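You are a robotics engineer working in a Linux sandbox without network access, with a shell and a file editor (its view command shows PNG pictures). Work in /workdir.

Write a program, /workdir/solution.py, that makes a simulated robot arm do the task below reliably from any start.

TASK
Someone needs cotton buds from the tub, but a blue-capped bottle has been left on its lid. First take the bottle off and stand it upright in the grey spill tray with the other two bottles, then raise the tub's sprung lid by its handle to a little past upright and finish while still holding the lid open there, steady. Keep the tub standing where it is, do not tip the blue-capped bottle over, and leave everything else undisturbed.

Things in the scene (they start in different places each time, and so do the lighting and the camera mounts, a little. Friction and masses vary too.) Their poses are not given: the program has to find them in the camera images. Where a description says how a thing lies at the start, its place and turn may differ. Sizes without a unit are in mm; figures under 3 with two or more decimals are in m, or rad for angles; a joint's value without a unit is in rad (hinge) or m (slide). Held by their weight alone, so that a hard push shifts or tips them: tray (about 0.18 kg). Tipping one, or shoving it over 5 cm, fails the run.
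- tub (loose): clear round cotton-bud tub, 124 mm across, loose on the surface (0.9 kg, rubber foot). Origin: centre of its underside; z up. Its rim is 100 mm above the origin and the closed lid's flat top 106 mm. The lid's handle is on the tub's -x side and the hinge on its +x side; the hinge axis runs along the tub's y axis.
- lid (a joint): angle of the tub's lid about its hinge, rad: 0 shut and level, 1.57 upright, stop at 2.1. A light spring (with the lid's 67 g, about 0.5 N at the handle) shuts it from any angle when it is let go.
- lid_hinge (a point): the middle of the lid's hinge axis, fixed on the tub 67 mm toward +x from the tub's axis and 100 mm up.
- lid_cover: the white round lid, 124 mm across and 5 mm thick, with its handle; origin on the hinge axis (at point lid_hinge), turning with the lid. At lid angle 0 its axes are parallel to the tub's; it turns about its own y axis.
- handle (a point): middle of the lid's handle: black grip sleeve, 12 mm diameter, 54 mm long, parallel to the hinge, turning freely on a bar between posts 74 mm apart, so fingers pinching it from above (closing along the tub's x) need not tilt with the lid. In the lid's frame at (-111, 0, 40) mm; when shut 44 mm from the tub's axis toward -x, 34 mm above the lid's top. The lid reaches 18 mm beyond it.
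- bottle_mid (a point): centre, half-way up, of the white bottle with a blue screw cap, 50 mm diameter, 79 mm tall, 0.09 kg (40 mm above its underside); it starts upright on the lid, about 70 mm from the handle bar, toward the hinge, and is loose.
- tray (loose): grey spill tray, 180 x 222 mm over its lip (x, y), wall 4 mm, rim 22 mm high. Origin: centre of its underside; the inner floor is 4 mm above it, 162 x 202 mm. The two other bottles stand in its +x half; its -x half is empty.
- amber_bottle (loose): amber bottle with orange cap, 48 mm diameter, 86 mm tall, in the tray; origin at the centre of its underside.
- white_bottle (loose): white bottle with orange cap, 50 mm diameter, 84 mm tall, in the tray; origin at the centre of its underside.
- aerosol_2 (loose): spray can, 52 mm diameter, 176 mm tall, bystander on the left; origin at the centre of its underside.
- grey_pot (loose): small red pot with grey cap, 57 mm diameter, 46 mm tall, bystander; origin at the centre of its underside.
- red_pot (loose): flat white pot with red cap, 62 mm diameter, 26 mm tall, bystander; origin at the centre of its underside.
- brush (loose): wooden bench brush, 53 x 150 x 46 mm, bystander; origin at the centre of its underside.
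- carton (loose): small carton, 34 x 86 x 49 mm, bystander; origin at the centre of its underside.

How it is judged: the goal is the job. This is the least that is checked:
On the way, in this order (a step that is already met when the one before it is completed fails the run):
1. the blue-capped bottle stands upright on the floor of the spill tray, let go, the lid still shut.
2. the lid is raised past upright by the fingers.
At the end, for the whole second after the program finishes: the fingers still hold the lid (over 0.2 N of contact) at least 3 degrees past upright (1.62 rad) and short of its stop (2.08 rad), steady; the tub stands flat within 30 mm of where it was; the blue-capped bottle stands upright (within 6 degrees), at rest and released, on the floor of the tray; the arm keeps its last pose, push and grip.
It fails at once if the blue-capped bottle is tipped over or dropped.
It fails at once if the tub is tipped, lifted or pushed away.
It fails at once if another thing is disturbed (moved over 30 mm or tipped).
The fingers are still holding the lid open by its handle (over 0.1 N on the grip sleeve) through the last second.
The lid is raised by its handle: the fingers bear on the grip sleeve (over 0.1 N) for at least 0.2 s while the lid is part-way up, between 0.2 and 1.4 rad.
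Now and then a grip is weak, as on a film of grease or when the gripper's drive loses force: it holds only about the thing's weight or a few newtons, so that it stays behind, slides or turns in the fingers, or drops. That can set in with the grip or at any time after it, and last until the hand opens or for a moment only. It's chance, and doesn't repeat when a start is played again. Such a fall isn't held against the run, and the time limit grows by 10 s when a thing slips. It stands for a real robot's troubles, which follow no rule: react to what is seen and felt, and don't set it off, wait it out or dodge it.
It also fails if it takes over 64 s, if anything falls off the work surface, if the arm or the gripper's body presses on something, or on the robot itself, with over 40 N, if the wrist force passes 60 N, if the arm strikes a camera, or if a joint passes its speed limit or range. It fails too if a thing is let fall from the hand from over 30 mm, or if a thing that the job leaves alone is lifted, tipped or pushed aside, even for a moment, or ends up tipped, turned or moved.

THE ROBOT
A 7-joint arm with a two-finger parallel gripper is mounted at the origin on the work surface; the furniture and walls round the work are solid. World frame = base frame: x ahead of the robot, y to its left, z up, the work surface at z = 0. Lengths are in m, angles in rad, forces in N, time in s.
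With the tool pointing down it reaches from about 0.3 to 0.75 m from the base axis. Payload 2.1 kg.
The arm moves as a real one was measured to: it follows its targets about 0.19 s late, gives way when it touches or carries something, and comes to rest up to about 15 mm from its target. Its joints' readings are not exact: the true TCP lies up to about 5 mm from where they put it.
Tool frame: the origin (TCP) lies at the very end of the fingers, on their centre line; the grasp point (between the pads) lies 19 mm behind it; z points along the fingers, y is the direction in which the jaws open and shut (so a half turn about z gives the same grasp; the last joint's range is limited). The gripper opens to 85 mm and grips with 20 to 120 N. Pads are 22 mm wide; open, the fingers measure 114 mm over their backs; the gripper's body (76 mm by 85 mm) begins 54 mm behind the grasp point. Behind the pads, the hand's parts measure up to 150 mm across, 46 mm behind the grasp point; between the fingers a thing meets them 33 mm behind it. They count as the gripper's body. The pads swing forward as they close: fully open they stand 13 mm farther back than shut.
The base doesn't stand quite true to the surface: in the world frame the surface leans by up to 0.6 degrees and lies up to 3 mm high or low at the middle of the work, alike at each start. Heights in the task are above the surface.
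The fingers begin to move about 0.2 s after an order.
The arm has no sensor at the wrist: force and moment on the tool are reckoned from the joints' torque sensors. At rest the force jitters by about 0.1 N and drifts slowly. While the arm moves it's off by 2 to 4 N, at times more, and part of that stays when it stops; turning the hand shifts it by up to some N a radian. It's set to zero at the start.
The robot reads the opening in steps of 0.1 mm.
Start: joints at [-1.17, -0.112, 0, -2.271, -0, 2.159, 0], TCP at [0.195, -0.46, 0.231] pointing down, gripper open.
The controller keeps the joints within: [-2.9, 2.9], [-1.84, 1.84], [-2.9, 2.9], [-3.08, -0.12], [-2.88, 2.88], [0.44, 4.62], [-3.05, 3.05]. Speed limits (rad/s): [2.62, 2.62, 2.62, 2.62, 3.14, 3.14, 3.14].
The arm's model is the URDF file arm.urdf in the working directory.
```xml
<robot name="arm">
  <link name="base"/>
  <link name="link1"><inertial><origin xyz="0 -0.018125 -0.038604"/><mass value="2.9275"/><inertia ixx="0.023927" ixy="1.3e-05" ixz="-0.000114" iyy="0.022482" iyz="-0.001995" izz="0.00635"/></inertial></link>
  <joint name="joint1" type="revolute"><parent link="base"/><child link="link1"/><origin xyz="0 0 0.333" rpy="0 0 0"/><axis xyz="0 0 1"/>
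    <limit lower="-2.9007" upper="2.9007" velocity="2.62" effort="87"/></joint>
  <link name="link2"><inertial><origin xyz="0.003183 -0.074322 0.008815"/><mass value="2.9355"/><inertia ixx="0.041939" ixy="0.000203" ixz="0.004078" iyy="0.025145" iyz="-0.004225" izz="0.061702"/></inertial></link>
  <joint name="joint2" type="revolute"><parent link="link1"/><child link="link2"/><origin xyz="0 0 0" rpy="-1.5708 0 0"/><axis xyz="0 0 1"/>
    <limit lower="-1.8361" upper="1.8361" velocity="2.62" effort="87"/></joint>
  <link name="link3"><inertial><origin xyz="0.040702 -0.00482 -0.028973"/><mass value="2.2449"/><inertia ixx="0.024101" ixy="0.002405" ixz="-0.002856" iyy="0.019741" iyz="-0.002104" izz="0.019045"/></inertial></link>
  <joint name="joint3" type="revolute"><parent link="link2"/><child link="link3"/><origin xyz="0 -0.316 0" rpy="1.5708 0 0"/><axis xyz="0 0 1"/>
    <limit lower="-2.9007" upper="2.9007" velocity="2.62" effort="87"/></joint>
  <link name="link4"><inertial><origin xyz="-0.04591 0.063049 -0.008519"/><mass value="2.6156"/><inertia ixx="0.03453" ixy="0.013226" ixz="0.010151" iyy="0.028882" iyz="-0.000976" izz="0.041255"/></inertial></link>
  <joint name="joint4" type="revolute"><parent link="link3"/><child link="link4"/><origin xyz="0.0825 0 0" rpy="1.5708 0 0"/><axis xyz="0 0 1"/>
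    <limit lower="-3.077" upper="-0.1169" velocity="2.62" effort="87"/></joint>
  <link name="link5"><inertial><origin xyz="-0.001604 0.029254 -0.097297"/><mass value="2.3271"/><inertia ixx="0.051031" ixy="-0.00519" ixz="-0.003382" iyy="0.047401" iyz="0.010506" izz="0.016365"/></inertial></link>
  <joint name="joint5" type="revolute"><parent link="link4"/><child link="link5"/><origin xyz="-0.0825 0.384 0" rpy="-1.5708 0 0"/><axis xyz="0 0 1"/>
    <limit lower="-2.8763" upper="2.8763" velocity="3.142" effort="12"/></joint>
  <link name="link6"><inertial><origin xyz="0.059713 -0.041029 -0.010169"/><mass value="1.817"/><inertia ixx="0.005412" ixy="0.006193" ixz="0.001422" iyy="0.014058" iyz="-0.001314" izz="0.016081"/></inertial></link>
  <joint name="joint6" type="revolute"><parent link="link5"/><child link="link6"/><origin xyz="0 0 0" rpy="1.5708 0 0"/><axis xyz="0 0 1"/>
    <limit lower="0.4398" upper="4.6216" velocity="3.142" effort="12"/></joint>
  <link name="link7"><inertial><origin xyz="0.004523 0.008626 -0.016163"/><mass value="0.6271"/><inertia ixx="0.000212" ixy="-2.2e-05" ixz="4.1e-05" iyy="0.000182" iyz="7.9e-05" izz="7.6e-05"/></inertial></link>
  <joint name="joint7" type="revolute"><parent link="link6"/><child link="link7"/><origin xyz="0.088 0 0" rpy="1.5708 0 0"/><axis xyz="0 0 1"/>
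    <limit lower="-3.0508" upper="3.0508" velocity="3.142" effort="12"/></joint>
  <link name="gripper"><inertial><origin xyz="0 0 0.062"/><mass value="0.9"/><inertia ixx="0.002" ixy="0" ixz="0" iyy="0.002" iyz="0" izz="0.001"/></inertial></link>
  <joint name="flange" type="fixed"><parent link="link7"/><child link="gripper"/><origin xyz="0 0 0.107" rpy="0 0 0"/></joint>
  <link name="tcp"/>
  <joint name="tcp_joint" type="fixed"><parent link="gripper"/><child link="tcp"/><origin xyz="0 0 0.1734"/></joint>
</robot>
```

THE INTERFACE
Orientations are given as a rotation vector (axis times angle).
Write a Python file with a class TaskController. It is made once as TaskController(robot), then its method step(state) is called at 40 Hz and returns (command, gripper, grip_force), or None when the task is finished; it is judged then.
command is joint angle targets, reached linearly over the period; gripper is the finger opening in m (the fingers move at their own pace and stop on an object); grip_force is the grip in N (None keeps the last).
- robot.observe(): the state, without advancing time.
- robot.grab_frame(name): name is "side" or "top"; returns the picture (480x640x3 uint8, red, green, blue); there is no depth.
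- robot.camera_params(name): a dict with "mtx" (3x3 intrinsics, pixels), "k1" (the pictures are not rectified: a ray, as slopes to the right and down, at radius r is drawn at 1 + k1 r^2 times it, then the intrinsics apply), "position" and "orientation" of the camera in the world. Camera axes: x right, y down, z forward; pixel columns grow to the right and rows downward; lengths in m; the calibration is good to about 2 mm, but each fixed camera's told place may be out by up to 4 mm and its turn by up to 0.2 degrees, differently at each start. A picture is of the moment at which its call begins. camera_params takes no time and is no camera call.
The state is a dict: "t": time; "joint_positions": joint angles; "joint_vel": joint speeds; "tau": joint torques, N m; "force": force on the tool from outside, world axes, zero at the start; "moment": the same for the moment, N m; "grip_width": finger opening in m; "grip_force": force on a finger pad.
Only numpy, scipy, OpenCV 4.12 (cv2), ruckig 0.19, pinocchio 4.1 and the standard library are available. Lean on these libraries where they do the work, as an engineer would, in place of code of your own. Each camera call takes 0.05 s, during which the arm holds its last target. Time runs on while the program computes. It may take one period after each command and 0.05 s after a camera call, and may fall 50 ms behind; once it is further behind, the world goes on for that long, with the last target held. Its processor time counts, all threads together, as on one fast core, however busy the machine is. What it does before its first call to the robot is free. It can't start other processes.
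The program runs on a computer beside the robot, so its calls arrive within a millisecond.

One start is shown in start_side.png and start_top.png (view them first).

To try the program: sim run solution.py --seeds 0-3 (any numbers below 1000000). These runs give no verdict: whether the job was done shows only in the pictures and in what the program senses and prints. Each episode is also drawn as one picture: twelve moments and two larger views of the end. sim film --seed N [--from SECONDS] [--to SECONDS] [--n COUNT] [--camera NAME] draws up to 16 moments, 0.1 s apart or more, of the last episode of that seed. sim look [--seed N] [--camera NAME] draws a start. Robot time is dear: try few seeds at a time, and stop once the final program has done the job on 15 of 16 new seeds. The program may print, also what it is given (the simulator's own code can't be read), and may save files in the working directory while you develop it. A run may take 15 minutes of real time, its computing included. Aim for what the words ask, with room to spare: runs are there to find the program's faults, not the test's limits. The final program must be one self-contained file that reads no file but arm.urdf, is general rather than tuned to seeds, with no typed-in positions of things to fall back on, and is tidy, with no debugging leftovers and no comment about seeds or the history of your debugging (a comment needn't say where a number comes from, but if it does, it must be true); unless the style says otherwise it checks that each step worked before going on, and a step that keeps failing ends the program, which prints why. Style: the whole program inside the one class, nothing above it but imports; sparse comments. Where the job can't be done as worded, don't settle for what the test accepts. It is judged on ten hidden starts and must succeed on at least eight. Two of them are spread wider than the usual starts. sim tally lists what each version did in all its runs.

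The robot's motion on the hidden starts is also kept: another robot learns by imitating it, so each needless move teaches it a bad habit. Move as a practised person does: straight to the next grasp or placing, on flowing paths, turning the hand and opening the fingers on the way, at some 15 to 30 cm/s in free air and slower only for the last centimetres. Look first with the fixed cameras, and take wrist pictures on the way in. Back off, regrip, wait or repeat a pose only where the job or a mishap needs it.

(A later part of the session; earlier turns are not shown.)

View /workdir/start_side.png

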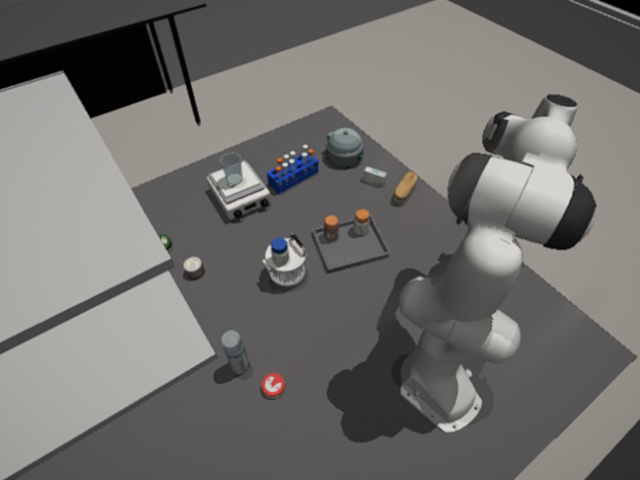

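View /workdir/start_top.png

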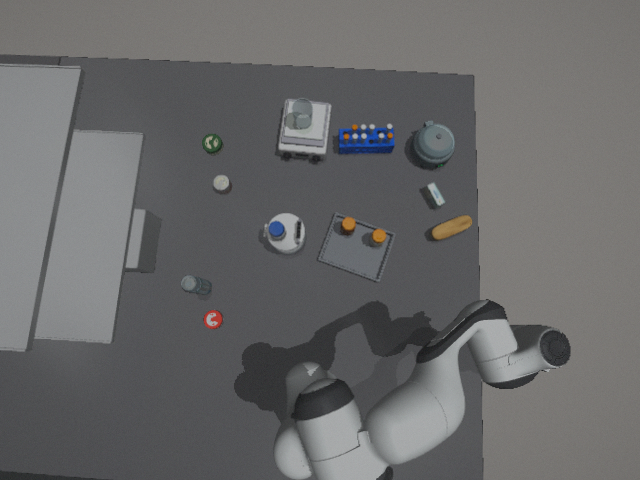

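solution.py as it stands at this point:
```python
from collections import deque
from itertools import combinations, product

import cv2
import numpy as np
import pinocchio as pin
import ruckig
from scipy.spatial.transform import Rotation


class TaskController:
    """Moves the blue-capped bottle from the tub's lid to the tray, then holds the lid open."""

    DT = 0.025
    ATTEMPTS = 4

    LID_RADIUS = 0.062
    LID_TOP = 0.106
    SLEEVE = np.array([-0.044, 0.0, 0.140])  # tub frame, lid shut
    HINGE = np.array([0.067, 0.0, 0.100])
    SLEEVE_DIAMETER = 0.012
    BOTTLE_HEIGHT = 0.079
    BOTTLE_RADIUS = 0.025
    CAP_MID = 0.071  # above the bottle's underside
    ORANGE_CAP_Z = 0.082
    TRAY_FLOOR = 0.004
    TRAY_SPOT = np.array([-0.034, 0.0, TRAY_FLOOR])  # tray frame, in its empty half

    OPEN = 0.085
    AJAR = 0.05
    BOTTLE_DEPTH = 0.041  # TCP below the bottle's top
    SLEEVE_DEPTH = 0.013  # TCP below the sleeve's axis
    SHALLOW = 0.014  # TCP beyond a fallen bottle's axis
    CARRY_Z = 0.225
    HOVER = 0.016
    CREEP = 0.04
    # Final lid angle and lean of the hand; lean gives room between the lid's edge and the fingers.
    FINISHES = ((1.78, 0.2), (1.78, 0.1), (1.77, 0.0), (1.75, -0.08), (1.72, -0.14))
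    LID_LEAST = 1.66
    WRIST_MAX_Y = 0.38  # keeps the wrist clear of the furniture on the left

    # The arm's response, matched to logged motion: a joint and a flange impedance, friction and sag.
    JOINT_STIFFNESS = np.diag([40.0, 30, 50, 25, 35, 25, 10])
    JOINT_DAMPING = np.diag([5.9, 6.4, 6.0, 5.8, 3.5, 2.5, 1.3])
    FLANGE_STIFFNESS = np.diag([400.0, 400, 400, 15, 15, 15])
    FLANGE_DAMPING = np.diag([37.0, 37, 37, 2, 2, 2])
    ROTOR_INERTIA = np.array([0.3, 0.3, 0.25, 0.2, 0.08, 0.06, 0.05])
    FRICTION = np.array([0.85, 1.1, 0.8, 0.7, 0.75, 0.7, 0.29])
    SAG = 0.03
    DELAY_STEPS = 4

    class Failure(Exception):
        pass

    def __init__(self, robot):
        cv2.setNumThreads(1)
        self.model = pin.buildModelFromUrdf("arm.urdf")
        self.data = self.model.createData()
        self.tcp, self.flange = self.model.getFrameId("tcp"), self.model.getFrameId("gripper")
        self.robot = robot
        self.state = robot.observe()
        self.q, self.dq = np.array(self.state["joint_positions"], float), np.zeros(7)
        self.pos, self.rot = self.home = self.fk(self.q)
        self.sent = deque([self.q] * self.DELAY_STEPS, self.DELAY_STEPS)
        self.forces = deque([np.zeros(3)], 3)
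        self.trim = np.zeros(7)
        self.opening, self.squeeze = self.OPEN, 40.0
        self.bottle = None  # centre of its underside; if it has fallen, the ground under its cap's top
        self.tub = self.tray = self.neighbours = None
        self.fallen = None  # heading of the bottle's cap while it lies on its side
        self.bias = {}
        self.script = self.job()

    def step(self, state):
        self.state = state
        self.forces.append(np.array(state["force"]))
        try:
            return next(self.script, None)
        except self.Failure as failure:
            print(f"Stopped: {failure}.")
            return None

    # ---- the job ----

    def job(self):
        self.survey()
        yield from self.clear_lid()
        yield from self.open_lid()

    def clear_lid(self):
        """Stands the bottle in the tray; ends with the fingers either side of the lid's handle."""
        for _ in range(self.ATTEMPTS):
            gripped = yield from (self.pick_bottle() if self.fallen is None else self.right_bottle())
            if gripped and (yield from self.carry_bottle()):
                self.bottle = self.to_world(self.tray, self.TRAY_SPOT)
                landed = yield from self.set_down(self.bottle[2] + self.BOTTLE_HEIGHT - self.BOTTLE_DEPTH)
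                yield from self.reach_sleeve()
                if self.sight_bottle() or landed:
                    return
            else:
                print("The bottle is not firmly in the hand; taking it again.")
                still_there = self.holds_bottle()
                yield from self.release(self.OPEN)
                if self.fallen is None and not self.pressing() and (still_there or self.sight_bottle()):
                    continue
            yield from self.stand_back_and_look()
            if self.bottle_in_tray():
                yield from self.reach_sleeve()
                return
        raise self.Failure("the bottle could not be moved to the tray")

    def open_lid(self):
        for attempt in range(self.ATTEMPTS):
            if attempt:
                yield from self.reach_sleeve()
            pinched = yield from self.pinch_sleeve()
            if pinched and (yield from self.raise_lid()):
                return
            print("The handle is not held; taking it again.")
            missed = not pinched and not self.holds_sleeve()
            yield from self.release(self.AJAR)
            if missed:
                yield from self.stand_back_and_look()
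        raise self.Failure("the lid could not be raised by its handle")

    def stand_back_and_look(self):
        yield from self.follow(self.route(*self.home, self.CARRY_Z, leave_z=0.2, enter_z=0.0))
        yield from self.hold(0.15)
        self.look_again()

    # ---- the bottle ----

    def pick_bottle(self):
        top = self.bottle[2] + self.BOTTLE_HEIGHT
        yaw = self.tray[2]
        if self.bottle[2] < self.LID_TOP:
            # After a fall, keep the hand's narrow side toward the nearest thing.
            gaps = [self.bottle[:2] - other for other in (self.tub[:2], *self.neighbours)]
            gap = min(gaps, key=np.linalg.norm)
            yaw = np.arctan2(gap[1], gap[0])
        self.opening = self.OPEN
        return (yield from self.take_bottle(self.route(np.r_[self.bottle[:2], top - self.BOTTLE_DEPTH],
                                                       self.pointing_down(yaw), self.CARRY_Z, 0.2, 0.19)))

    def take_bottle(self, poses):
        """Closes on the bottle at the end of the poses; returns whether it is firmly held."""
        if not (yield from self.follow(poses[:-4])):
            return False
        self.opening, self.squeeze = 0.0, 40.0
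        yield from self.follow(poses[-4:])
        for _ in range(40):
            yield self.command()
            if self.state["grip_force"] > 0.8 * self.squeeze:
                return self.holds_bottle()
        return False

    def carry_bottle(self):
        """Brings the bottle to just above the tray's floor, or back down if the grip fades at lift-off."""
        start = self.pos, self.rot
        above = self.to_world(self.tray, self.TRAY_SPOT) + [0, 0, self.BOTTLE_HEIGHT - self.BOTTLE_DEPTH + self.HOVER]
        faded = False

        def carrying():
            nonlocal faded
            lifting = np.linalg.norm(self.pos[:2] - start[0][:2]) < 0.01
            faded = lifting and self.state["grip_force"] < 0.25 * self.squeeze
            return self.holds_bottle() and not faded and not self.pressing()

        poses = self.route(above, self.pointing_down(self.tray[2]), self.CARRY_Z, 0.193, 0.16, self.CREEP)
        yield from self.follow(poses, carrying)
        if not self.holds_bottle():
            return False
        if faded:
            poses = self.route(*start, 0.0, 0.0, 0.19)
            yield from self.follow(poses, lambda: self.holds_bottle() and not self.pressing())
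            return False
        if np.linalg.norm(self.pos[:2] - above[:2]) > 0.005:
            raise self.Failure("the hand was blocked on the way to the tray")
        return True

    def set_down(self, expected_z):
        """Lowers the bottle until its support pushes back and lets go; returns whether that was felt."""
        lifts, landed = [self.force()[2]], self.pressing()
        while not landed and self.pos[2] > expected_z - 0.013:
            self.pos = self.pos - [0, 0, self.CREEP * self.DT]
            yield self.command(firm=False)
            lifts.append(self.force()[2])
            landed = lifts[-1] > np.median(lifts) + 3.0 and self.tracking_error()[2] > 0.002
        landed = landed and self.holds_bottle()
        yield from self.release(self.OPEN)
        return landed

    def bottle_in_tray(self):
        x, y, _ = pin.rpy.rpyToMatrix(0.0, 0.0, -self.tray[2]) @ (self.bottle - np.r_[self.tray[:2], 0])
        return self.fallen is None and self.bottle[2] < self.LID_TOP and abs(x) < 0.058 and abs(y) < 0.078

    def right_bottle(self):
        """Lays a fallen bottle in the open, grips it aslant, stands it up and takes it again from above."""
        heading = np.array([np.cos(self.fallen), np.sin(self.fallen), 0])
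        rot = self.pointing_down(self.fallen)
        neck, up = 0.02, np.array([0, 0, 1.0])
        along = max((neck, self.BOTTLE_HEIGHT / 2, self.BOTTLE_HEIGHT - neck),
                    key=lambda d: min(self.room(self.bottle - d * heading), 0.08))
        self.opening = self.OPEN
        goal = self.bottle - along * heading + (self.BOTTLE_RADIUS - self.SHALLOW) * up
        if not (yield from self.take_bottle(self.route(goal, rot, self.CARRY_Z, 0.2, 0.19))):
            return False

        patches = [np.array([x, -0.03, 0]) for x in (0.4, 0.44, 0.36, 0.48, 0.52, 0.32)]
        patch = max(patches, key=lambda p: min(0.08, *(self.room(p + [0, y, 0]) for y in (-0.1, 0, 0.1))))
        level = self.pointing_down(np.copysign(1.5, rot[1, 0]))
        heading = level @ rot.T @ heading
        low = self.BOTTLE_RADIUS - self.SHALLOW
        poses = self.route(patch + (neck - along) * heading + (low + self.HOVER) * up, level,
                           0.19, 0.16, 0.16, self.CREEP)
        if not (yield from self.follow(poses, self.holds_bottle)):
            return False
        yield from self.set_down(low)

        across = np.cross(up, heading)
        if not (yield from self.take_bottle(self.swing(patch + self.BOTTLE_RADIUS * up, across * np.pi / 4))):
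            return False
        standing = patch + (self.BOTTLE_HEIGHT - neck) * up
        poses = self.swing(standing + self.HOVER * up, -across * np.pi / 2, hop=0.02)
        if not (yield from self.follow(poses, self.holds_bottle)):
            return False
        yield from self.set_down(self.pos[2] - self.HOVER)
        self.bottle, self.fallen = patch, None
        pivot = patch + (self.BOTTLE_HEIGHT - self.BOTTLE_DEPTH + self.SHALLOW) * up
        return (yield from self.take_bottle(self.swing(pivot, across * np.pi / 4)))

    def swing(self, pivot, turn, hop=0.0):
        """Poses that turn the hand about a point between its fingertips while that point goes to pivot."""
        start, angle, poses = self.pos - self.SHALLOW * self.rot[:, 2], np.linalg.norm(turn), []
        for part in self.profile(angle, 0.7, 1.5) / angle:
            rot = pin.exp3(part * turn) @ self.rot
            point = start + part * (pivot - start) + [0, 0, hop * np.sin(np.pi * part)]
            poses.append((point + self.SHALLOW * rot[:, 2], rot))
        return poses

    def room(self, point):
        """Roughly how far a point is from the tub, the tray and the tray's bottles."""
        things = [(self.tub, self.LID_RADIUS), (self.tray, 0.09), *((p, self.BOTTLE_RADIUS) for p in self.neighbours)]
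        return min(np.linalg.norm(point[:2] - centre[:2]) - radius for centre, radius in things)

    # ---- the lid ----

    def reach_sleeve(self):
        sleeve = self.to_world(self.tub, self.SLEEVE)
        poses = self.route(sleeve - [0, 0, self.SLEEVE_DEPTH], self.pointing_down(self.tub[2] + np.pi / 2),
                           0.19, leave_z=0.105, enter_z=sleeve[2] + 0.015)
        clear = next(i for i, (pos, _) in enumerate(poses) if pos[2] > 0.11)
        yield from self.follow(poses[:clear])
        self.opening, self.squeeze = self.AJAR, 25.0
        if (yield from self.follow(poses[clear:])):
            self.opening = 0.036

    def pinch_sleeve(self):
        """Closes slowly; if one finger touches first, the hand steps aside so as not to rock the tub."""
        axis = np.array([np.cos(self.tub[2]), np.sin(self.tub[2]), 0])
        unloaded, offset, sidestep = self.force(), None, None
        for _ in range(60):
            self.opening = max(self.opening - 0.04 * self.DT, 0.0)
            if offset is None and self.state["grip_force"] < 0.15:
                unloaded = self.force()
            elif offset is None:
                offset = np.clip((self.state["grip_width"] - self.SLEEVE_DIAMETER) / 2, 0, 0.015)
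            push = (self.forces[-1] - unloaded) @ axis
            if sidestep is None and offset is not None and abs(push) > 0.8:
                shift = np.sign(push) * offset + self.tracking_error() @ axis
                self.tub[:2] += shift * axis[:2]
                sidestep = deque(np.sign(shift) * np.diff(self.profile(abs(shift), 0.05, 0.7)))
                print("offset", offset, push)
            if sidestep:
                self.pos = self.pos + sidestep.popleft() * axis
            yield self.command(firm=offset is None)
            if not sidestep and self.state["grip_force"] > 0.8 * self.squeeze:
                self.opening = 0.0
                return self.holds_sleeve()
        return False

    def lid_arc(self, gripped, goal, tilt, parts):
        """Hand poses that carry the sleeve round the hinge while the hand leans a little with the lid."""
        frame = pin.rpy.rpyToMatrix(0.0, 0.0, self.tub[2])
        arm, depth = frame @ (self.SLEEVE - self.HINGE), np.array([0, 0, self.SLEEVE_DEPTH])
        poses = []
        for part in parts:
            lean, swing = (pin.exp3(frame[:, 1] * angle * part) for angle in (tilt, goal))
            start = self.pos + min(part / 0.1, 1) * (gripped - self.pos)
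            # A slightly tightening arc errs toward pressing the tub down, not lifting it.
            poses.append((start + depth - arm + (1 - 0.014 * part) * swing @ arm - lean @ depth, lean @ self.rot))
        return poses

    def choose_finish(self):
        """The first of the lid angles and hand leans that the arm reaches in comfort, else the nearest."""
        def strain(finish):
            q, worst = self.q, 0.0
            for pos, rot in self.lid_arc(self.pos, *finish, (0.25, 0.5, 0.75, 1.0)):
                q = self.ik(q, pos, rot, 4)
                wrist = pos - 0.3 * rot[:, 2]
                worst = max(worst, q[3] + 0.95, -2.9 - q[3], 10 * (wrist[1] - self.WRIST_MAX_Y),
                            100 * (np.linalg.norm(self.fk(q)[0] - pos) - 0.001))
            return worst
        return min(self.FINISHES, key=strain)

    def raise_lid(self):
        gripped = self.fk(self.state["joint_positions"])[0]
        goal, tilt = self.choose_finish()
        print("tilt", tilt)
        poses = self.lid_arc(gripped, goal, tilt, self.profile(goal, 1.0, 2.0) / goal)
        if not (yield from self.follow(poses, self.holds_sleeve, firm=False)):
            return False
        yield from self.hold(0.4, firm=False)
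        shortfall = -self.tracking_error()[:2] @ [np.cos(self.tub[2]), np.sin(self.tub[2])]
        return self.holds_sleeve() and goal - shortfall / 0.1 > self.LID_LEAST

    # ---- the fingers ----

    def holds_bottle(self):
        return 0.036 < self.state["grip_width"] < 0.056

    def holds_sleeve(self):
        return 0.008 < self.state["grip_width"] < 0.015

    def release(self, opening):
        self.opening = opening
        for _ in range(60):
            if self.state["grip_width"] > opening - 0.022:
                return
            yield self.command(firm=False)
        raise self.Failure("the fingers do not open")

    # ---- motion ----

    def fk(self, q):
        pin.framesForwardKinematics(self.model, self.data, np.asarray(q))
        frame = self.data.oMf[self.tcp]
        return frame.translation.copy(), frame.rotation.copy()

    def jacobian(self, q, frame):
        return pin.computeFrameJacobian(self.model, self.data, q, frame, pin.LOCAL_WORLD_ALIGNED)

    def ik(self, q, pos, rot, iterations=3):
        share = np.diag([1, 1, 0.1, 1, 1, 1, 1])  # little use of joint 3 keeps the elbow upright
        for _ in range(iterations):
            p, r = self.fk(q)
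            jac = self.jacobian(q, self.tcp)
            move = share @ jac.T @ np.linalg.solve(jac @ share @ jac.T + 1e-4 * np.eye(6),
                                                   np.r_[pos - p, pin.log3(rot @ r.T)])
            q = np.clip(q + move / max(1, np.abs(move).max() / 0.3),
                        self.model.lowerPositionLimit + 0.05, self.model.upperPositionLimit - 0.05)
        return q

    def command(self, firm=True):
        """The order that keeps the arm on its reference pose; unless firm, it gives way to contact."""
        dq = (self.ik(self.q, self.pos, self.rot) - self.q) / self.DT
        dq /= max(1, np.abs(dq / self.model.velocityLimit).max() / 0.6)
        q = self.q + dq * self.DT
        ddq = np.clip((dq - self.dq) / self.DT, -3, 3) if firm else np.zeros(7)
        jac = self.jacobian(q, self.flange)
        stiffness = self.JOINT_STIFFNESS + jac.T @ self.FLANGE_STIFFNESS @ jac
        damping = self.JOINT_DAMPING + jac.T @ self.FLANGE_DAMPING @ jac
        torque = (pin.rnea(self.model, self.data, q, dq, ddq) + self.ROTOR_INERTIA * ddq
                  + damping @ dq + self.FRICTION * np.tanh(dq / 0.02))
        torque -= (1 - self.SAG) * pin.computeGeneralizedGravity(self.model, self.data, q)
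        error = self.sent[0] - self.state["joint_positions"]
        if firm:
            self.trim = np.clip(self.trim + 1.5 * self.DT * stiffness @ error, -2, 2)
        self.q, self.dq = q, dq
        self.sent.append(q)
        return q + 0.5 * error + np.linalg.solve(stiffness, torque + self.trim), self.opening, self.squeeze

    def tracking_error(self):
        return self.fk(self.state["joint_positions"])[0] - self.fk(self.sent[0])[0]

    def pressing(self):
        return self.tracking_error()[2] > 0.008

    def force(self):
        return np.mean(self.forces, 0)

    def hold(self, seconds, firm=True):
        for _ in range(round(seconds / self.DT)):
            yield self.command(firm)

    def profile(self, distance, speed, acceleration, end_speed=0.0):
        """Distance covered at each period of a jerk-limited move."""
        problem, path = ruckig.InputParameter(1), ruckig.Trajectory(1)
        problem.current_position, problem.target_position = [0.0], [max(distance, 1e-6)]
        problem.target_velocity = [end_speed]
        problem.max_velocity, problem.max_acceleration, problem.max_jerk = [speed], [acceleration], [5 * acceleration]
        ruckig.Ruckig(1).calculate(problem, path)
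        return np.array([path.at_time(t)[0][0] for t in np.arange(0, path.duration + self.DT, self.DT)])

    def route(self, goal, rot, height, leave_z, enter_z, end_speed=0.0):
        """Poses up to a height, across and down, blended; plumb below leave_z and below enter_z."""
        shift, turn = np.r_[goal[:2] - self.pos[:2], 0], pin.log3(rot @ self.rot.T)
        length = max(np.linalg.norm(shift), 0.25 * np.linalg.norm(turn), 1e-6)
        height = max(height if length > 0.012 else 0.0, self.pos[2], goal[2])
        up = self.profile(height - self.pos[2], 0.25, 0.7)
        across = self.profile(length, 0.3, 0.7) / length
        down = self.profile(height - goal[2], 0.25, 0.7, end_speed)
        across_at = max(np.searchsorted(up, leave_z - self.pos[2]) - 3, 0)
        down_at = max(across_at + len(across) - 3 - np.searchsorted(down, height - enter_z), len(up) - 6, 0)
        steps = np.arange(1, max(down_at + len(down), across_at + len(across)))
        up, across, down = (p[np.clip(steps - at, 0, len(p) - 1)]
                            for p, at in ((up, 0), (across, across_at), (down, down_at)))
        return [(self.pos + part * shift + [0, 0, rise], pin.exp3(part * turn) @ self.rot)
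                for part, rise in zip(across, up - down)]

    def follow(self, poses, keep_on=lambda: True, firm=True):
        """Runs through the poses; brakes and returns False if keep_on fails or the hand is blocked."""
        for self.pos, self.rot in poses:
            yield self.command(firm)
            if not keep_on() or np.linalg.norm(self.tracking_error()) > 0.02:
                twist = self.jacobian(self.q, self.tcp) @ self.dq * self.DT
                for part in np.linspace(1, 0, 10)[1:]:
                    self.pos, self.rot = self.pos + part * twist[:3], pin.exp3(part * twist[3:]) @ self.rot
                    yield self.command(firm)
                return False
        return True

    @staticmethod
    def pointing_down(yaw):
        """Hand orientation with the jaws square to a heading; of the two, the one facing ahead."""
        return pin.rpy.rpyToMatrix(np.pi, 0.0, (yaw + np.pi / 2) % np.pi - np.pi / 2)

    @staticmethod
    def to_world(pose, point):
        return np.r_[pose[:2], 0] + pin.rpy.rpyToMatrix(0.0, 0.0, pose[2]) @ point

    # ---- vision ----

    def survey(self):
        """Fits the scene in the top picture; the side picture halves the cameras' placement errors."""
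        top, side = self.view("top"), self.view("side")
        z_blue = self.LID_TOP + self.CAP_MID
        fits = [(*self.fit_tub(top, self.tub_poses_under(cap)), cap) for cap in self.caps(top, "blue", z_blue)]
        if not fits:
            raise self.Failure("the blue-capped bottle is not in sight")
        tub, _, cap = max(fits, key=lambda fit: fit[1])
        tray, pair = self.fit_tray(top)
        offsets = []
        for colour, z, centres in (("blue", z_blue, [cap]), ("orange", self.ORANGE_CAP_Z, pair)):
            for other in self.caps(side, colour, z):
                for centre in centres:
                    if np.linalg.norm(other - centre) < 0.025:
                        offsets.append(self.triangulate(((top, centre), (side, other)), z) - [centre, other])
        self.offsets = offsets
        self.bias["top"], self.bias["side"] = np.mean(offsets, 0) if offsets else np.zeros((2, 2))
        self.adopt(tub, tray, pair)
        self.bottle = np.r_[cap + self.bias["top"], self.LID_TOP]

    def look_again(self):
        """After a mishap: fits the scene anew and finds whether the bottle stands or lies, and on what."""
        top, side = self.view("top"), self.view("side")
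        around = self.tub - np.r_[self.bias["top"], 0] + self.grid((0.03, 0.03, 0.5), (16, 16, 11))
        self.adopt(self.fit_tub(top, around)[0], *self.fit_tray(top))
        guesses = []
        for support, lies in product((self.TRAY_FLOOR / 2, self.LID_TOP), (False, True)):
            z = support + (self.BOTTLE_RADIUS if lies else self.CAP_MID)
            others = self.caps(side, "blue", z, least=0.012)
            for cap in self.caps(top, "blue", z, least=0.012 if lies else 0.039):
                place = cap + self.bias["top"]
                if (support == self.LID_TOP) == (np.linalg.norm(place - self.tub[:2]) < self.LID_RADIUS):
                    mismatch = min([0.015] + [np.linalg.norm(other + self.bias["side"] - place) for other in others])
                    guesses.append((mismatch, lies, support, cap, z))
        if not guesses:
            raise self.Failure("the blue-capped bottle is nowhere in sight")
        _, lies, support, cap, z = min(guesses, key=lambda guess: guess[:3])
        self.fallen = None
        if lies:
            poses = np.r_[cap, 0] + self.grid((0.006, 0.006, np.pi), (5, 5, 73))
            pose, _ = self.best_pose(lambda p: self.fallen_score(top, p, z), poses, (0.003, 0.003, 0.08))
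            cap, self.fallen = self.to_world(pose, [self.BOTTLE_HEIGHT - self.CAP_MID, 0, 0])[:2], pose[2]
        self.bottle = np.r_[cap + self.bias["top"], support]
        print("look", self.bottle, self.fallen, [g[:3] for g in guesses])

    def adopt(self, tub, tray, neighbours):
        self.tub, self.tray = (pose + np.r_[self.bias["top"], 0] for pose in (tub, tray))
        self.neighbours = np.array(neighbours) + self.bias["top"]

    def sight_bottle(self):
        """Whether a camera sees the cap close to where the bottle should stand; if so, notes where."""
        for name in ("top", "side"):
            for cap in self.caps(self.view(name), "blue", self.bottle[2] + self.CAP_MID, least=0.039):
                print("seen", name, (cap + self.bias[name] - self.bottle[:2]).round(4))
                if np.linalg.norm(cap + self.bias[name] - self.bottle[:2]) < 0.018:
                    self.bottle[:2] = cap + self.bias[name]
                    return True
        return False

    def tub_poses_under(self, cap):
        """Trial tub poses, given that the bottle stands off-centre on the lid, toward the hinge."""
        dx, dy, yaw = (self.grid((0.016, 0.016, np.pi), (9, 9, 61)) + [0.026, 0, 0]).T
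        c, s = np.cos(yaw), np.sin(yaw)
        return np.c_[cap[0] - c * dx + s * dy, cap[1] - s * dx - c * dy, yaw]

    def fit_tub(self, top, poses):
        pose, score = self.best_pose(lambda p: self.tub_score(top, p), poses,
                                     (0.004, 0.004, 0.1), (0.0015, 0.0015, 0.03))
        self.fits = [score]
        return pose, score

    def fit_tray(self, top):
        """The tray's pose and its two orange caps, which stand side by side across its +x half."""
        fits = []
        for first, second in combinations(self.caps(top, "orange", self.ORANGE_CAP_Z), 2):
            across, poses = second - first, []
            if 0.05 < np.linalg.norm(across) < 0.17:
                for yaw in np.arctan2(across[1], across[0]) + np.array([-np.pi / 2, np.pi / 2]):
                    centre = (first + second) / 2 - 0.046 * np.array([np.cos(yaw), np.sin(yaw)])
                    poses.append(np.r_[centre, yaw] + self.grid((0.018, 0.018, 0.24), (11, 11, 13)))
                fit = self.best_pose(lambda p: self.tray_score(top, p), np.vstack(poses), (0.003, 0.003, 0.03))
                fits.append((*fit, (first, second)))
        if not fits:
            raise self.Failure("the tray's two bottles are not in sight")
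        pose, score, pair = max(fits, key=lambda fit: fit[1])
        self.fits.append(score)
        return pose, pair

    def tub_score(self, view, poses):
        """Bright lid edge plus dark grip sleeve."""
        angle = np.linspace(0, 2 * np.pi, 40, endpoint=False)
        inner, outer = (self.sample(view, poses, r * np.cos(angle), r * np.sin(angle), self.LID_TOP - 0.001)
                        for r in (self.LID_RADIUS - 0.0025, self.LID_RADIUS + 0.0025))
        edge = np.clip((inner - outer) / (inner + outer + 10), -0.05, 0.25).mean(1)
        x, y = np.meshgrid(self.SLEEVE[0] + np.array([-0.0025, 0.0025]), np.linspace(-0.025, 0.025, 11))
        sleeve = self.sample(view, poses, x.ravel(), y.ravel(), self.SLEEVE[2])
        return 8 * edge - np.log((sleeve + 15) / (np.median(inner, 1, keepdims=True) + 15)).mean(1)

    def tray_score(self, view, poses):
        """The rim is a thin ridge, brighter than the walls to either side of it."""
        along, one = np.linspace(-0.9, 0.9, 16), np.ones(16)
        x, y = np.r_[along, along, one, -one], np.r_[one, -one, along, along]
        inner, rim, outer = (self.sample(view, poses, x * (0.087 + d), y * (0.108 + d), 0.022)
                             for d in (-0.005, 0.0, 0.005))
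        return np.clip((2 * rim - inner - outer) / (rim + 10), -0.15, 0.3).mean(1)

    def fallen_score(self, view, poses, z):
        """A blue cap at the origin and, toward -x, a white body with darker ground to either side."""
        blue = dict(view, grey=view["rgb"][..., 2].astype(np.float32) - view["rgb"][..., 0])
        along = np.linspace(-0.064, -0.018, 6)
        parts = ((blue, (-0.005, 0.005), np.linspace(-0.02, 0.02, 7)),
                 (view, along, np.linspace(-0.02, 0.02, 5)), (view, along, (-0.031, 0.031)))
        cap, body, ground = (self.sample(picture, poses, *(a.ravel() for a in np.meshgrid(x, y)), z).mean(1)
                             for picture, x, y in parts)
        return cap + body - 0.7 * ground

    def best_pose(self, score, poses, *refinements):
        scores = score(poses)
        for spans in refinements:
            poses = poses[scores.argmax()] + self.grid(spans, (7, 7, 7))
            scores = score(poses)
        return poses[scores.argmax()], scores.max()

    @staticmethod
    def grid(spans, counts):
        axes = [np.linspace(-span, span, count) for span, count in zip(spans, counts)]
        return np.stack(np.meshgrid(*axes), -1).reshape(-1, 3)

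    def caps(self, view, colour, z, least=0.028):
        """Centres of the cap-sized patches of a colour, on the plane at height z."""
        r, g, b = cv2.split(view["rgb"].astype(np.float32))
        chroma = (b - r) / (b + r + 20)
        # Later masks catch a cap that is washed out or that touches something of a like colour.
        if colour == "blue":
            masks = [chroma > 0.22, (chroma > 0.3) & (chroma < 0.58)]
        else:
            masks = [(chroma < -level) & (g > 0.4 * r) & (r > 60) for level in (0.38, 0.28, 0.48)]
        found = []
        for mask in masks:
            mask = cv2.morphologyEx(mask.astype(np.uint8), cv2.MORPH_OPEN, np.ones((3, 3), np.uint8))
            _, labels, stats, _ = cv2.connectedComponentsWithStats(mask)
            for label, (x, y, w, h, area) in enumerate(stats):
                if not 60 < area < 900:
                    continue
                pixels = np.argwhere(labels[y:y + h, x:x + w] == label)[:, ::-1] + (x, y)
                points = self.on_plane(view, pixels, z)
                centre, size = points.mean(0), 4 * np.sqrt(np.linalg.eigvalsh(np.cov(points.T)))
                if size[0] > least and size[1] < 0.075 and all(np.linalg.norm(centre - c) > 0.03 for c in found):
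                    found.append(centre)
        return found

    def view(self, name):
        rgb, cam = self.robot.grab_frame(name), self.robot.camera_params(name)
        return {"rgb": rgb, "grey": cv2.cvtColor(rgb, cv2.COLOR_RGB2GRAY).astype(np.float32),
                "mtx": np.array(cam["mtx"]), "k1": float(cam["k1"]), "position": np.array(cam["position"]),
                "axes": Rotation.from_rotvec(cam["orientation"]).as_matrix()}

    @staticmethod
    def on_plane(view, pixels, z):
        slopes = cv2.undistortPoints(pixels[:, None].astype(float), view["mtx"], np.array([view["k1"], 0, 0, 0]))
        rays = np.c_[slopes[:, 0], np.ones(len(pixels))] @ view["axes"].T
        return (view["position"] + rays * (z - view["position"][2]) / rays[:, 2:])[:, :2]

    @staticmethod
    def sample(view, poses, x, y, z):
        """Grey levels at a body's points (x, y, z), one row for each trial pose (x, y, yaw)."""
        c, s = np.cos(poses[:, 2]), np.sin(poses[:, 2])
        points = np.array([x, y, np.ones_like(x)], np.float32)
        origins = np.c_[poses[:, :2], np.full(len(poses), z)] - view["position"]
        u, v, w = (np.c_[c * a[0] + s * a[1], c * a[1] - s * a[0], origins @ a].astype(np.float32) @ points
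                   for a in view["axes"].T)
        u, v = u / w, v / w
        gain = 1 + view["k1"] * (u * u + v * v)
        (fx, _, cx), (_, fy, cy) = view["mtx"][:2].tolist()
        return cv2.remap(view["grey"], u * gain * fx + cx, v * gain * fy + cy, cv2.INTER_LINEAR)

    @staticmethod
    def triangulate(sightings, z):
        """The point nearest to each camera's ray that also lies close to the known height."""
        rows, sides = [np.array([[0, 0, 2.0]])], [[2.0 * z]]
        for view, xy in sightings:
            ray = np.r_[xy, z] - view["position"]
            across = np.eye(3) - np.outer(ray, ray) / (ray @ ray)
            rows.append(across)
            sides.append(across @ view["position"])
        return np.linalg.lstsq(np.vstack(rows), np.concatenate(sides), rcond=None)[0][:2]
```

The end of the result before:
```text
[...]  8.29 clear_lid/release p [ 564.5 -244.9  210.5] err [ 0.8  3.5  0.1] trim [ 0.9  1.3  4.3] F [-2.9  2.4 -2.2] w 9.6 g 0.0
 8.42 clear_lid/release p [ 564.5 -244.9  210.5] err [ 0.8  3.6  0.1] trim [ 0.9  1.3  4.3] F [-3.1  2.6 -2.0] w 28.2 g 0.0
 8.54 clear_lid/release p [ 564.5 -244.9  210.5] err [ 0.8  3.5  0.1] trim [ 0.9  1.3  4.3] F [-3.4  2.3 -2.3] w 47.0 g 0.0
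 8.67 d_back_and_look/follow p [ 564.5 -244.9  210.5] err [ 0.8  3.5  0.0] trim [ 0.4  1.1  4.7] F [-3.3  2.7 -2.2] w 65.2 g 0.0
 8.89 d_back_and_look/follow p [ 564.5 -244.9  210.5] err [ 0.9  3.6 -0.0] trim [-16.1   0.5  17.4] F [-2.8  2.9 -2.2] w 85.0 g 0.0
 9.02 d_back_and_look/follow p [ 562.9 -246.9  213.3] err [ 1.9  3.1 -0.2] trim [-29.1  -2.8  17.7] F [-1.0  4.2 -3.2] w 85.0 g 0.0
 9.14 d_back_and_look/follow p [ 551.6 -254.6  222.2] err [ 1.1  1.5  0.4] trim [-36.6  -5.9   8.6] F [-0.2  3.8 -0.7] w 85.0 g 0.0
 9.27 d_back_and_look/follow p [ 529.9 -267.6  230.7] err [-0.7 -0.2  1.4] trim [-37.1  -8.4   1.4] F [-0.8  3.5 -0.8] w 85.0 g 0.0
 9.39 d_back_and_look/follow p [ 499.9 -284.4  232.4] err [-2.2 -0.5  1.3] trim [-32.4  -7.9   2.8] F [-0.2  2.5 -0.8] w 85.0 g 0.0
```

```bash
cd /workdir; python3 - <<'E'
import re
s=open('solution.py').read()
def rep(a,b):
    global s
    assert s.count(a)==1,(s.count(a),a); s=s.replace(a,b)
s=re.sub(r'\n *print\("(offset|tilt|seen|look|short)".*','',s)
rep("        self.offsets = offsets\n","")
rep('''        pose, score = self.best_pose(lambda p: self.tub_score(top, p), poses,
                                     (0.004, 0.004, 0.1), (0.0015, 0.0015, 0.03))
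        self.fits = [score]
        return pose, score
''','''        return self.best_pose(lambda p: self.tub_score(top, p), poses, (0.004, 0.004, 0.1), (0.0015, 0.0015, 0.03))
''')
rep("        self.fits.append(score)\n",'''        if score < 0.06:
            raise self.Failure("the tray's rim is not in sight")
''')
rep('''        tub, _, cap = max(fits, key=lambda fit: fit[1])
''','''        tub, score, cap = max(fits, key=lambda fit: fit[1])
        if score < 0.4:
            raise self.Failure("no tub is in sight under the blue-capped bottle")
''')
rep("the tray's two bottles are not in sight","the tray's two bottles are not seen standing in it")
rep("the side picture halves the cameras' placement errors","the side picture helps average out the cameras' placement errors")
rep('''"""Closes slowly; if one''','''"""Closes slowly; if one''')
open('solution.py','w').write(s)
E
awk 'length>120' solution.py; cat solution.py | sed -n 1,330p
```

```text
from collections import deque
from itertools import combinations, product

import cv2
import numpy as np
import pinocchio as pin
import ruckig
from scipy.spatial.transform import Rotation


class TaskController:
    """Moves the blue-capped bottle from the tub's lid to the tray, then holds the lid open."""

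    DT = 0.025
    ATTEMPTS = 4

    LID_RADIUS = 0.062
    LID_TOP = 0.106
    SLEEVE = np.array([-0.044, 0.0, 0.140])  # tub frame, lid shut
    HINGE = np.array([0.067, 0.0, 0.100])
    SLEEVE_DIAMETER = 0.012
    BOTTLE_HEIGHT = 0.079
    BOTTLE_RADIUS = 0.025
    CAP_MID = 0.071  # above the bottle's underside
    ORANGE_CAP_Z = 0.082
    TRAY_FLOOR = 0.004
    TRAY_SPOT = np.array([-0.034, 0.0, TRAY_FLOOR])  # tray frame, in its empty half

    OPEN = 0.085
    AJAR = 0.05
    BOTTLE_DEPTH = 0.041  # TCP below the bottle's top
    SLEEVE_DEPTH = 0.013  # TCP below the sleeve's axis
    SHALLOW = 0.014  # TCP beyond a fallen bottle's axis
    CARRY_Z = 0.225
    HOVER = 0.016
    CREEP = 0.04
    # Final lid angle and lean of the hand; lean gives room between the lid's edge and the fingers.
    FINISHES = ((1.78, 0.2), (1.78, 0.1), (1.77, 0.0), (1.75, -0.08), (1.72, -0.14))
    LID_LEAST = 1.66
    WRIST_MAX_Y = 0.38  # keeps the wrist clear of the furniture on the left

    # The arm's response, matched to logged motion: a joint and a flange impedance, friction and sag.
    JOINT_STIFFNESS = np.diag([40.0, 30, 50, 25, 35, 25, 10])
    JOINT_DAMPING = np.diag([5.9, 6.4, 6.0, 5.8, 3.5, 2.5, 1.3])
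    FLANGE_STIFFNESS = np.diag([400.0, 400, 400, 15, 15, 15])
    FLANGE_DAMPING = np.diag([37.0, 37, 37, 2, 2, 2])
    ROTOR_INERTIA = np.array([0.3, 0.3, 0.25, 0.2, 0.08, 0.06, 0.05])
    FRICTION = np.array([0.85, 1.1, 0.8, 0.7, 0.75, 0.7, 0.29])
    SAG = 0.03
    DELAY_STEPS = 4

    class Failure(Exception):
        pass

    def __init__(self, robot):
        cv2.setNumThreads(1)
        self.model = pin.buildModelFromUrdf("arm.urdf")
        self.data = self.model.createData()
        self.tcp, self.flange = self.model.getFrameId("tcp"), self.model.getFrameId("gripper")
        self.robot = robot
        self.state = robot.observe()
        self.q, self.dq = np.array(self.state["joint_positions"], float), np.zeros(7)
        self.pos, self.rot = self.home = self.fk(self.q)
        self.sent = deque([self.q] * self.DELAY_STEPS, self.DELAY_STEPS)
        self.forces = deque([np.zeros(3)], 3)
        self.trim = np.zeros(7)
        self.opening, self.squeeze = self.OPEN, 40.0
        self.bottle = None  # centre of its underside; if it has fallen, the ground under its cap's top
        self.tub = self.tray = self.neighbours = None
        self.fallen = None  # heading of the bottle's cap while it lies on its side
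        self.bias = {}
        self.script = self.job()

    def step(self, state):
        self.state = state
        self.forces.append(np.array(state["force"]))
        try:
            return next(self.script, None)
        except self.Failure as failure:
            print(f"Stopped: {failure}.")
            return None

    # ---- the job ----

    def job(self):
        self.survey()
        yield from self.clear_lid()
        yield from self.open_lid()

    def clear_lid(self):
        """Stands the bottle in the tray; ends with the fingers either side of the lid's handle."""
        for _ in range(self.ATTEMPTS):
            gripped = yield from (self.pick_bottle() if self.fallen is None else self.right_bottle())
            if gripped and (yield from self.carry_bottle()):
                self.bottle = self.to_world(self.tray, self.TRAY_SPOT)
                landed = yield from self.set_down(self.bottle[2] + self.BOTTLE_HEIGHT - self.BOTTLE_DEPTH)
                yield from self.reach_sleeve()
                if self.sight_bottle() or landed:
                    return
            else:
                print("The bottle is not firmly in the hand; taking it again.")
                still_there = self.holds_bottle()
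                yield from self.release(self.OPEN)
                if self.fallen is None and not self.pressing() and (still_there or self.sight_bottle()):
                    continue
            yield from self.stand_back_and_look()
            if self.bottle_in_tray():
                yield from self.reach_sleeve()
                return
        raise self.Failure("the bottle could not be moved to the tray")

    def open_lid(self):
        for attempt in range(self.ATTEMPTS):
            if attempt:
                yield from self.reach_sleeve()
            pinched = yield from self.pinch_sleeve()
            if pinched and (yield from self.raise_lid()):
                return
            print("The handle is not held; taking it again.")
            missed = not pinched and not self.holds_sleeve()
            yield from self.release(self.AJAR)
            if missed:
                yield from self.stand_back_and_look()
        raise self.Failure("the lid could not be raised by its handle")

    def stand_back_and_look(self):
        yield from self.follow(self.route(*self.home, self.CARRY_Z, leave_z=0.2, enter_z=0.0))
        yield from self.hold(0.15)
        self.look_again()

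    # ---- the bottle ----

    def pick_bottle(self):
        top = self.bottle[2] + self.BOTTLE_HEIGHT
        yaw = self.tray[2]
        if self.bottle[2] < self.LID_TOP:
            # After a fall, keep the hand's narrow side toward the nearest thing.
            gaps = [self.bottle[:2] - other for other in (self.tub[:2], *self.neighbours)]
            gap = min(gaps, key=np.linalg.norm)
            yaw = np.arctan2(gap[1], gap[0])
        self.opening = self.OPEN
        return (yield from self.take_bottle(self.route(np.r_[self.bottle[:2], top - self.BOTTLE_DEPTH],
                                                       self.pointing_down(yaw), self.CARRY_Z, 0.2, 0.19)))

    def take_bottle(self, poses):
        """Closes on the bottle at the end of the poses; returns whether it is firmly held."""
        if not (yield from self.follow(poses[:-4])):
            return False
        self.opening, self.squeeze = 0.0, 40.0
        yield from self.follow(poses[-4:])
        for _ in range(40):
            yield self.command()
            if self.state["grip_force"] > 0.8 * self.squeeze:
                return self.holds_bottle()
        return False

    def carry_bottle(self):
        """Brings the bottle to just above the tray's floor, or back down if the grip fades at lift-off."""
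        start = self.pos, self.rot
        above = self.to_world(self.tray, self.TRAY_SPOT) + [0, 0, self.BOTTLE_HEIGHT - self.BOTTLE_DEPTH + self.HOVER]
        faded = False

        def carrying():
            nonlocal faded
            lifting = np.linalg.norm(self.pos[:2] - start[0][:2]) < 0.01
            faded = lifting and self.state["grip_force"] < 0.25 * self.squeeze
            return self.holds_bottle() and not faded and not self.pressing()

        poses = self.route(above, self.pointing_down(self.tray[2]), self.CARRY_Z, 0.193, 0.16, self.CREEP)
        yield from self.follow(poses, carrying)
        if not self.holds_bottle():
            return False
        if faded:
            poses = self.route(*start, 0.0, 0.0, 0.19)
            yield from self.follow(poses, lambda: self.holds_bottle() and not self.pressing())
            return False
        if np.linalg.norm(self.pos[:2] - above[:2]) > 0.005:
            raise self.Failure("the hand was blocked on the way to the tray")
        return True

    def set_down(self, expected_z):
        """Lowers the bottle until its support pushes back and lets go; returns whether that was felt."""
        lifts, landed = [self.force()[2]], self.pressing()
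        while not landed and self.pos[2] > expected_z - 0.013:
            self.pos = self.pos - [0, 0, self.CREEP * self.DT]
            yield self.command(firm=False)
            lifts.append(self.force()[2])
            landed = lifts[-1] > np.median(lifts) + 3.0 and self.tracking_error()[2] > 0.002
        landed = landed and self.holds_bottle()
        yield from self.release(self.OPEN)
        return landed

    def bottle_in_tray(self):
        x, y, _ = pin.rpy.rpyToMatrix(0.0, 0.0, -self.tray[2]) @ (self.bottle - np.r_[self.tray[:2], 0])
        return self.fallen is None and self.bottle[2] < self.LID_TOP and abs(x) < 0.058 and abs(y) < 0.078

    def right_bottle(self):
        """Lays a fallen bottle in the open, grips it aslant, stands it up and takes it again from above."""
        heading = np.array([np.cos(self.fallen), np.sin(self.fallen), 0])
        rot = self.pointing_down(self.fallen)
        neck, up = 0.02, np.array([0, 0, 1.0])
        along = max((neck, self.BOTTLE_HEIGHT / 2, self.BOTTLE_HEIGHT - neck),
                    key=lambda d: min(self.room(self.bottle - d * heading), 0.08))
        self.opening = self.OPEN
        goal = self.bottle - along * heading + (self.BOTTLE_RADIUS - self.SHALLOW) * up
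        if not (yield from self.take_bottle(self.route(goal, rot, self.CARRY_Z, 0.2, 0.19))):
            return False

        patches = [np.array([x, -0.03, 0]) for x in (0.4, 0.44, 0.36, 0.48, 0.52, 0.32)]
        patch = max(patches, key=lambda p: min(0.08, *(self.room(p + [0, y, 0]) for y in (-0.1, 0, 0.1))))
        level = self.pointing_down(np.copysign(1.5, rot[1, 0]))
        heading = level @ rot.T @ heading
        low = self.BOTTLE_RADIUS - self.SHALLOW
        poses = self.route(patch + (neck - along) * heading + (low + self.HOVER) * up, level,
                           0.19, 0.16, 0.16, self.CREEP)
        if not (yield from self.follow(poses, self.holds_bottle)):
            return False
        yield from self.set_down(low)

        across = np.cross(up, heading)
        if not (yield from self.take_bottle(self.swing(patch + self.BOTTLE_RADIUS * up, across * np.pi / 4))):
            return False
        standing = patch + (self.BOTTLE_HEIGHT - neck) * up
        poses = self.swing(standing + self.HOVER * up, -across * np.pi / 2, hop=0.02)
        if not (yield from self.follow(poses, self.holds_bottle)):
            return False
        yield from self.set_down(self.pos[2] - self.HOVER)
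        self.bottle, self.fallen = patch, None
        pivot = patch + (self.BOTTLE_HEIGHT - self.BOTTLE_DEPTH + self.SHALLOW) * up
        return (yield from self.take_bottle(self.swing(pivot, across * np.pi / 4)))

    def swing(self, pivot, turn, hop=0.0):
        """Poses that turn the hand about a point between its fingertips while that point goes to pivot."""
        start, angle, poses = self.pos - self.SHALLOW * self.rot[:, 2], np.linalg.norm(turn), []
        for part in self.profile(angle, 0.7, 1.5) / angle:
            rot = pin.exp3(part * turn) @ self.rot
            point = start + part * (pivot - start) + [0, 0, hop * np.sin(np.pi * part)]
            poses.append((point + self.SHALLOW * rot[:, 2], rot))
        return poses

    def room(self, point):
        """Roughly how far a point is from the tub, the tray and the tray's bottles."""
        things = [(self.tub, self.LID_RADIUS), (self.tray, 0.09), *((p, self.BOTTLE_RADIUS) for p in self.neighbours)]
        return min(np.linalg.norm(point[:2] - centre[:2]) - radius for centre, radius in things)

    # ---- the lid ----

    def reach_sleeve(self):
        sleeve = self.to_world(self.tub, self.SLEEVE)
        poses = self.route(sleeve - [0, 0, self.SLEEVE_DEPTH], self.pointing_down(self.tub[2] + np.pi / 2),
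                           0.19, leave_z=0.105, enter_z=sleeve[2] + 0.015)
        clear = next(i for i, (pos, _) in enumerate(poses) if pos[2] > 0.11)
        yield from self.follow(poses[:clear])
        self.opening, self.squeeze = self.AJAR, 25.0
        if (yield from self.follow(poses[clear:])):
            self.opening = 0.036

    def pinch_sleeve(self):
        """Closes slowly; if one finger touches first, the hand steps aside so as not to rock the tub."""
        axis = np.array([np.cos(self.tub[2]), np.sin(self.tub[2]), 0])
        unloaded, offset, sidestep = self.force(), None, None
        for _ in range(60):
            self.opening = max(self.opening - 0.04 * self.DT, 0.0)
            if offset is None and self.state["grip_force"] < 0.15:
                unloaded = self.force()
            elif offset is None:
                offset = np.clip((self.state["grip_width"] - self.SLEEVE_DIAMETER) / 2, 0, 0.015)
            push = (self.forces[-1] - unloaded) @ axis
            if sidestep is None and offset is not None and abs(push) > 0.8:
                shift = np.sign(push) * offset + self.tracking_error() @ axis
                self.tub[:2] += shift * axis[:2]
                sidestep = deque(np.sign(shift) * np.diff(self.profile(abs(shift), 0.05, 0.7)))
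            if sidestep:
                self.pos = self.pos + sidestep.popleft() * axis
            yield self.command(firm=offset is None)
            if not sidestep and self.state["grip_force"] > 0.8 * self.squeeze:
                self.opening = 0.0
                return self.holds_sleeve()
        return False

    def lid_arc(self, gripped, goal, tilt, parts):
        """Hand poses that carry the sleeve round the hinge while the hand leans a little with the lid."""
        frame = pin.rpy.rpyToMatrix(0.0, 0.0, self.tub[2])
        arm, depth = frame @ (self.SLEEVE - self.HINGE), np.array([0, 0, self.SLEEVE_DEPTH])
        poses = []
        for part in parts:
            lean, swing = (pin.exp3(frame[:, 1] * angle * part) for angle in (tilt, goal))
            start = self.pos + min(part / 0.1, 1) * (gripped - self.pos)
            # A slightly tightening arc errs toward pressing the tub down, not lifting it.
            poses.append((start + depth - arm + (1 - 0.014 * part) * swing @ arm - lean @ depth, lean @ self.rot))
        return poses

    def choose_finish(self):
        """The first of the lid angles and hand leans that the arm reaches in comfort, else the nearest."""
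        def strain(finish):
            q, worst = self.q, 0.0
            for pos, rot in self.lid_arc(self.pos, *finish, (0.25, 0.5, 0.75, 1.0)):
                q = self.ik(q, pos, rot, 4)
                wrist = pos - 0.3 * rot[:, 2]
                worst = max(worst, q[3] + 0.95, -2.9 - q[3], 10 * (wrist[1] - self.WRIST_MAX_Y),
                            100 * (np.linalg.norm(self.fk(q)[0] - pos) - 0.001))
            return worst
        return min(self.FINISHES, key=strain)

    def raise_lid(self):
        gripped = self.fk(self.state["joint_positions"])[0]
        goal, tilt = self.choose_finish()
        poses = self.lid_arc(gripped, goal, tilt, self.profile(goal, 1.0, 2.0) / goal)
        if not (yield from self.follow(poses, self.holds_sleeve, firm=False)):
            return False
        yield from self.hold(0.4, firm=False)
        shortfall = -self.tracking_error()[:2] @ [np.cos(self.tub[2]), np.sin(self.tub[2])]
        return self.holds_sleeve() and goal - shortfall / 0.1 > self.LID_LEAST

    # ---- the fingers ----

    def holds_bottle(self):
        return 0.036 < self.state["grip_width"] < 0.056

    def holds_sleeve(self):
        return 0.008 < self.state["grip_width"] < 0.015

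    def release(self, opening):
        self.opening = opening
        for _ in range(60):
            if self.state["grip_width"] > opening - 0.022:
                return
            yield self.command(firm=False)
        raise self.Failure("the fingers do not open")
```

```bash
cd /workdir; python3 - <<'E'
s=open('solution.py').read()
a="            return self.holds_bottle() and not faded and not self.pressing()\n"
assert a in s
s=s.replace(a,"            landed_early = not lifting and self.pos[2] < 0.11 and self.pressing()\n            return self.holds_bottle() and not faded and not landed_early\n")
s=s.replace("self.pointing_down(yaw), self.CARRY_Z, 0.2, 0.19)))","@@")
s=s.replace('''        return (yield from self.take_bottle(self.route(np.r_[self.bottle[:2], top - self.BOTTLE_DEPTH],
                                                       @@''','''        poses = self.route(np.r_[self.bottle[:2], top - self.BOTTLE_DEPTH], self.pointing_down(yaw),
                           self.CARRY_Z, leave_z=0.2, enter_z=0.19)
        return (yield from self.take_bottle(poses))''')
assert '@@' not in s
s=s.replace("self.CARRY_Z, 0.193, 0.16, self.CREEP)","self.CARRY_Z,\n                           leave_z=0.193, enter_z=0.16, end_speed=self.CREEP)")
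s=s.replace("self.route(*start, 0.0, 0.0, 0.19)","self.route(*start, 0.0, leave_z=0.0, enter_z=0.19)")
s=s.replace("self.CARRY_Z, 0.2, 0.19)","self.CARRY_Z, leave_z=0.2, enter_z=0.19)").replace("0.19, 0.16, 0.16, self.CREEP)","0.19, leave_z=0.16, enter_z=0.16, end_speed=self.CREEP)")
open('solution.py','w').write(s)
E
awk 'length>120' solution.py; sim run solution.py --seeds 1000-1007
```

```text
seed 1000: ran (14.7 s)
  peaks (forces smoothed over 0.04 s; joint_speed as a share of its limit): {'wrist_N': 8.68, 'joint_speed': 0.26}
seed 1001: ran (14.62 s, 0.05 s of it while the program computed)
  peaks (forces smoothed over 0.04 s; joint_speed as a share of its limit): {'wrist_N': 7.55, 'joint_speed': 0.22}
seed 1002: ran (16.76 s, 0.06 s of it while the program computed)
  peaks (forces smoothed over 0.04 s; joint_speed as a share of its limit): {'wrist_N': 9.2, 'joint_speed': 0.31}
seed 1003: ran (14.42 s)
  peaks (forces smoothed over 0.04 s; joint_speed as a share of its limit): {'wrist_N': 10.59, 'joint_speed': 0.56}
seed 1004: ran (15.02 s)
  peaks (forces smoothed over 0.04 s; joint_speed as a share of its limit): {'wrist_N': 8.36, 'joint_speed': 0.49}
seed 1005: ran (14.42 s)
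  peaks (forces smoothed over 0.04 s; joint_speed as a share of its limit): {'wrist_N': 10.09, 'joint_speed': 0.34}
seed 1006: ran (16.16 s, 0.06 s of it while the program computed)
  peaks (forces smoothed over 0.04 s; joint_speed as a share of its limit): {'wrist_N': 8.93, 'joint_speed': 0.3}
seed 1007: ran (15.42 s)
  peaks (forces smoothed over 0.04 s; joint_speed as a share of its limit): {'wrist_N': 9.13, 'joint_speed': 0.26}
seed 1000 drawn, picture: /workdir/pics/film_45_1000.png
seed 1001 drawn, picture: /workdir/pics/film_45_1001.png
seed 1002 drawn, picture: /workdir/pics/film_45_1002.png
seed 1003 drawn, picture: /workdir/pics/film_45_1003.png
seed 1004 drawn, picture: /workdir/pics/film_45_1004.png
seed 1005 drawn, picture: /workdir/pics/film_45_1005.png
seed 1006 drawn, picture: /workdir/pics/film_45_1006.png
seed 1007 drawn, picture: /workdir/pics/film_45_1007.png
8 run
```

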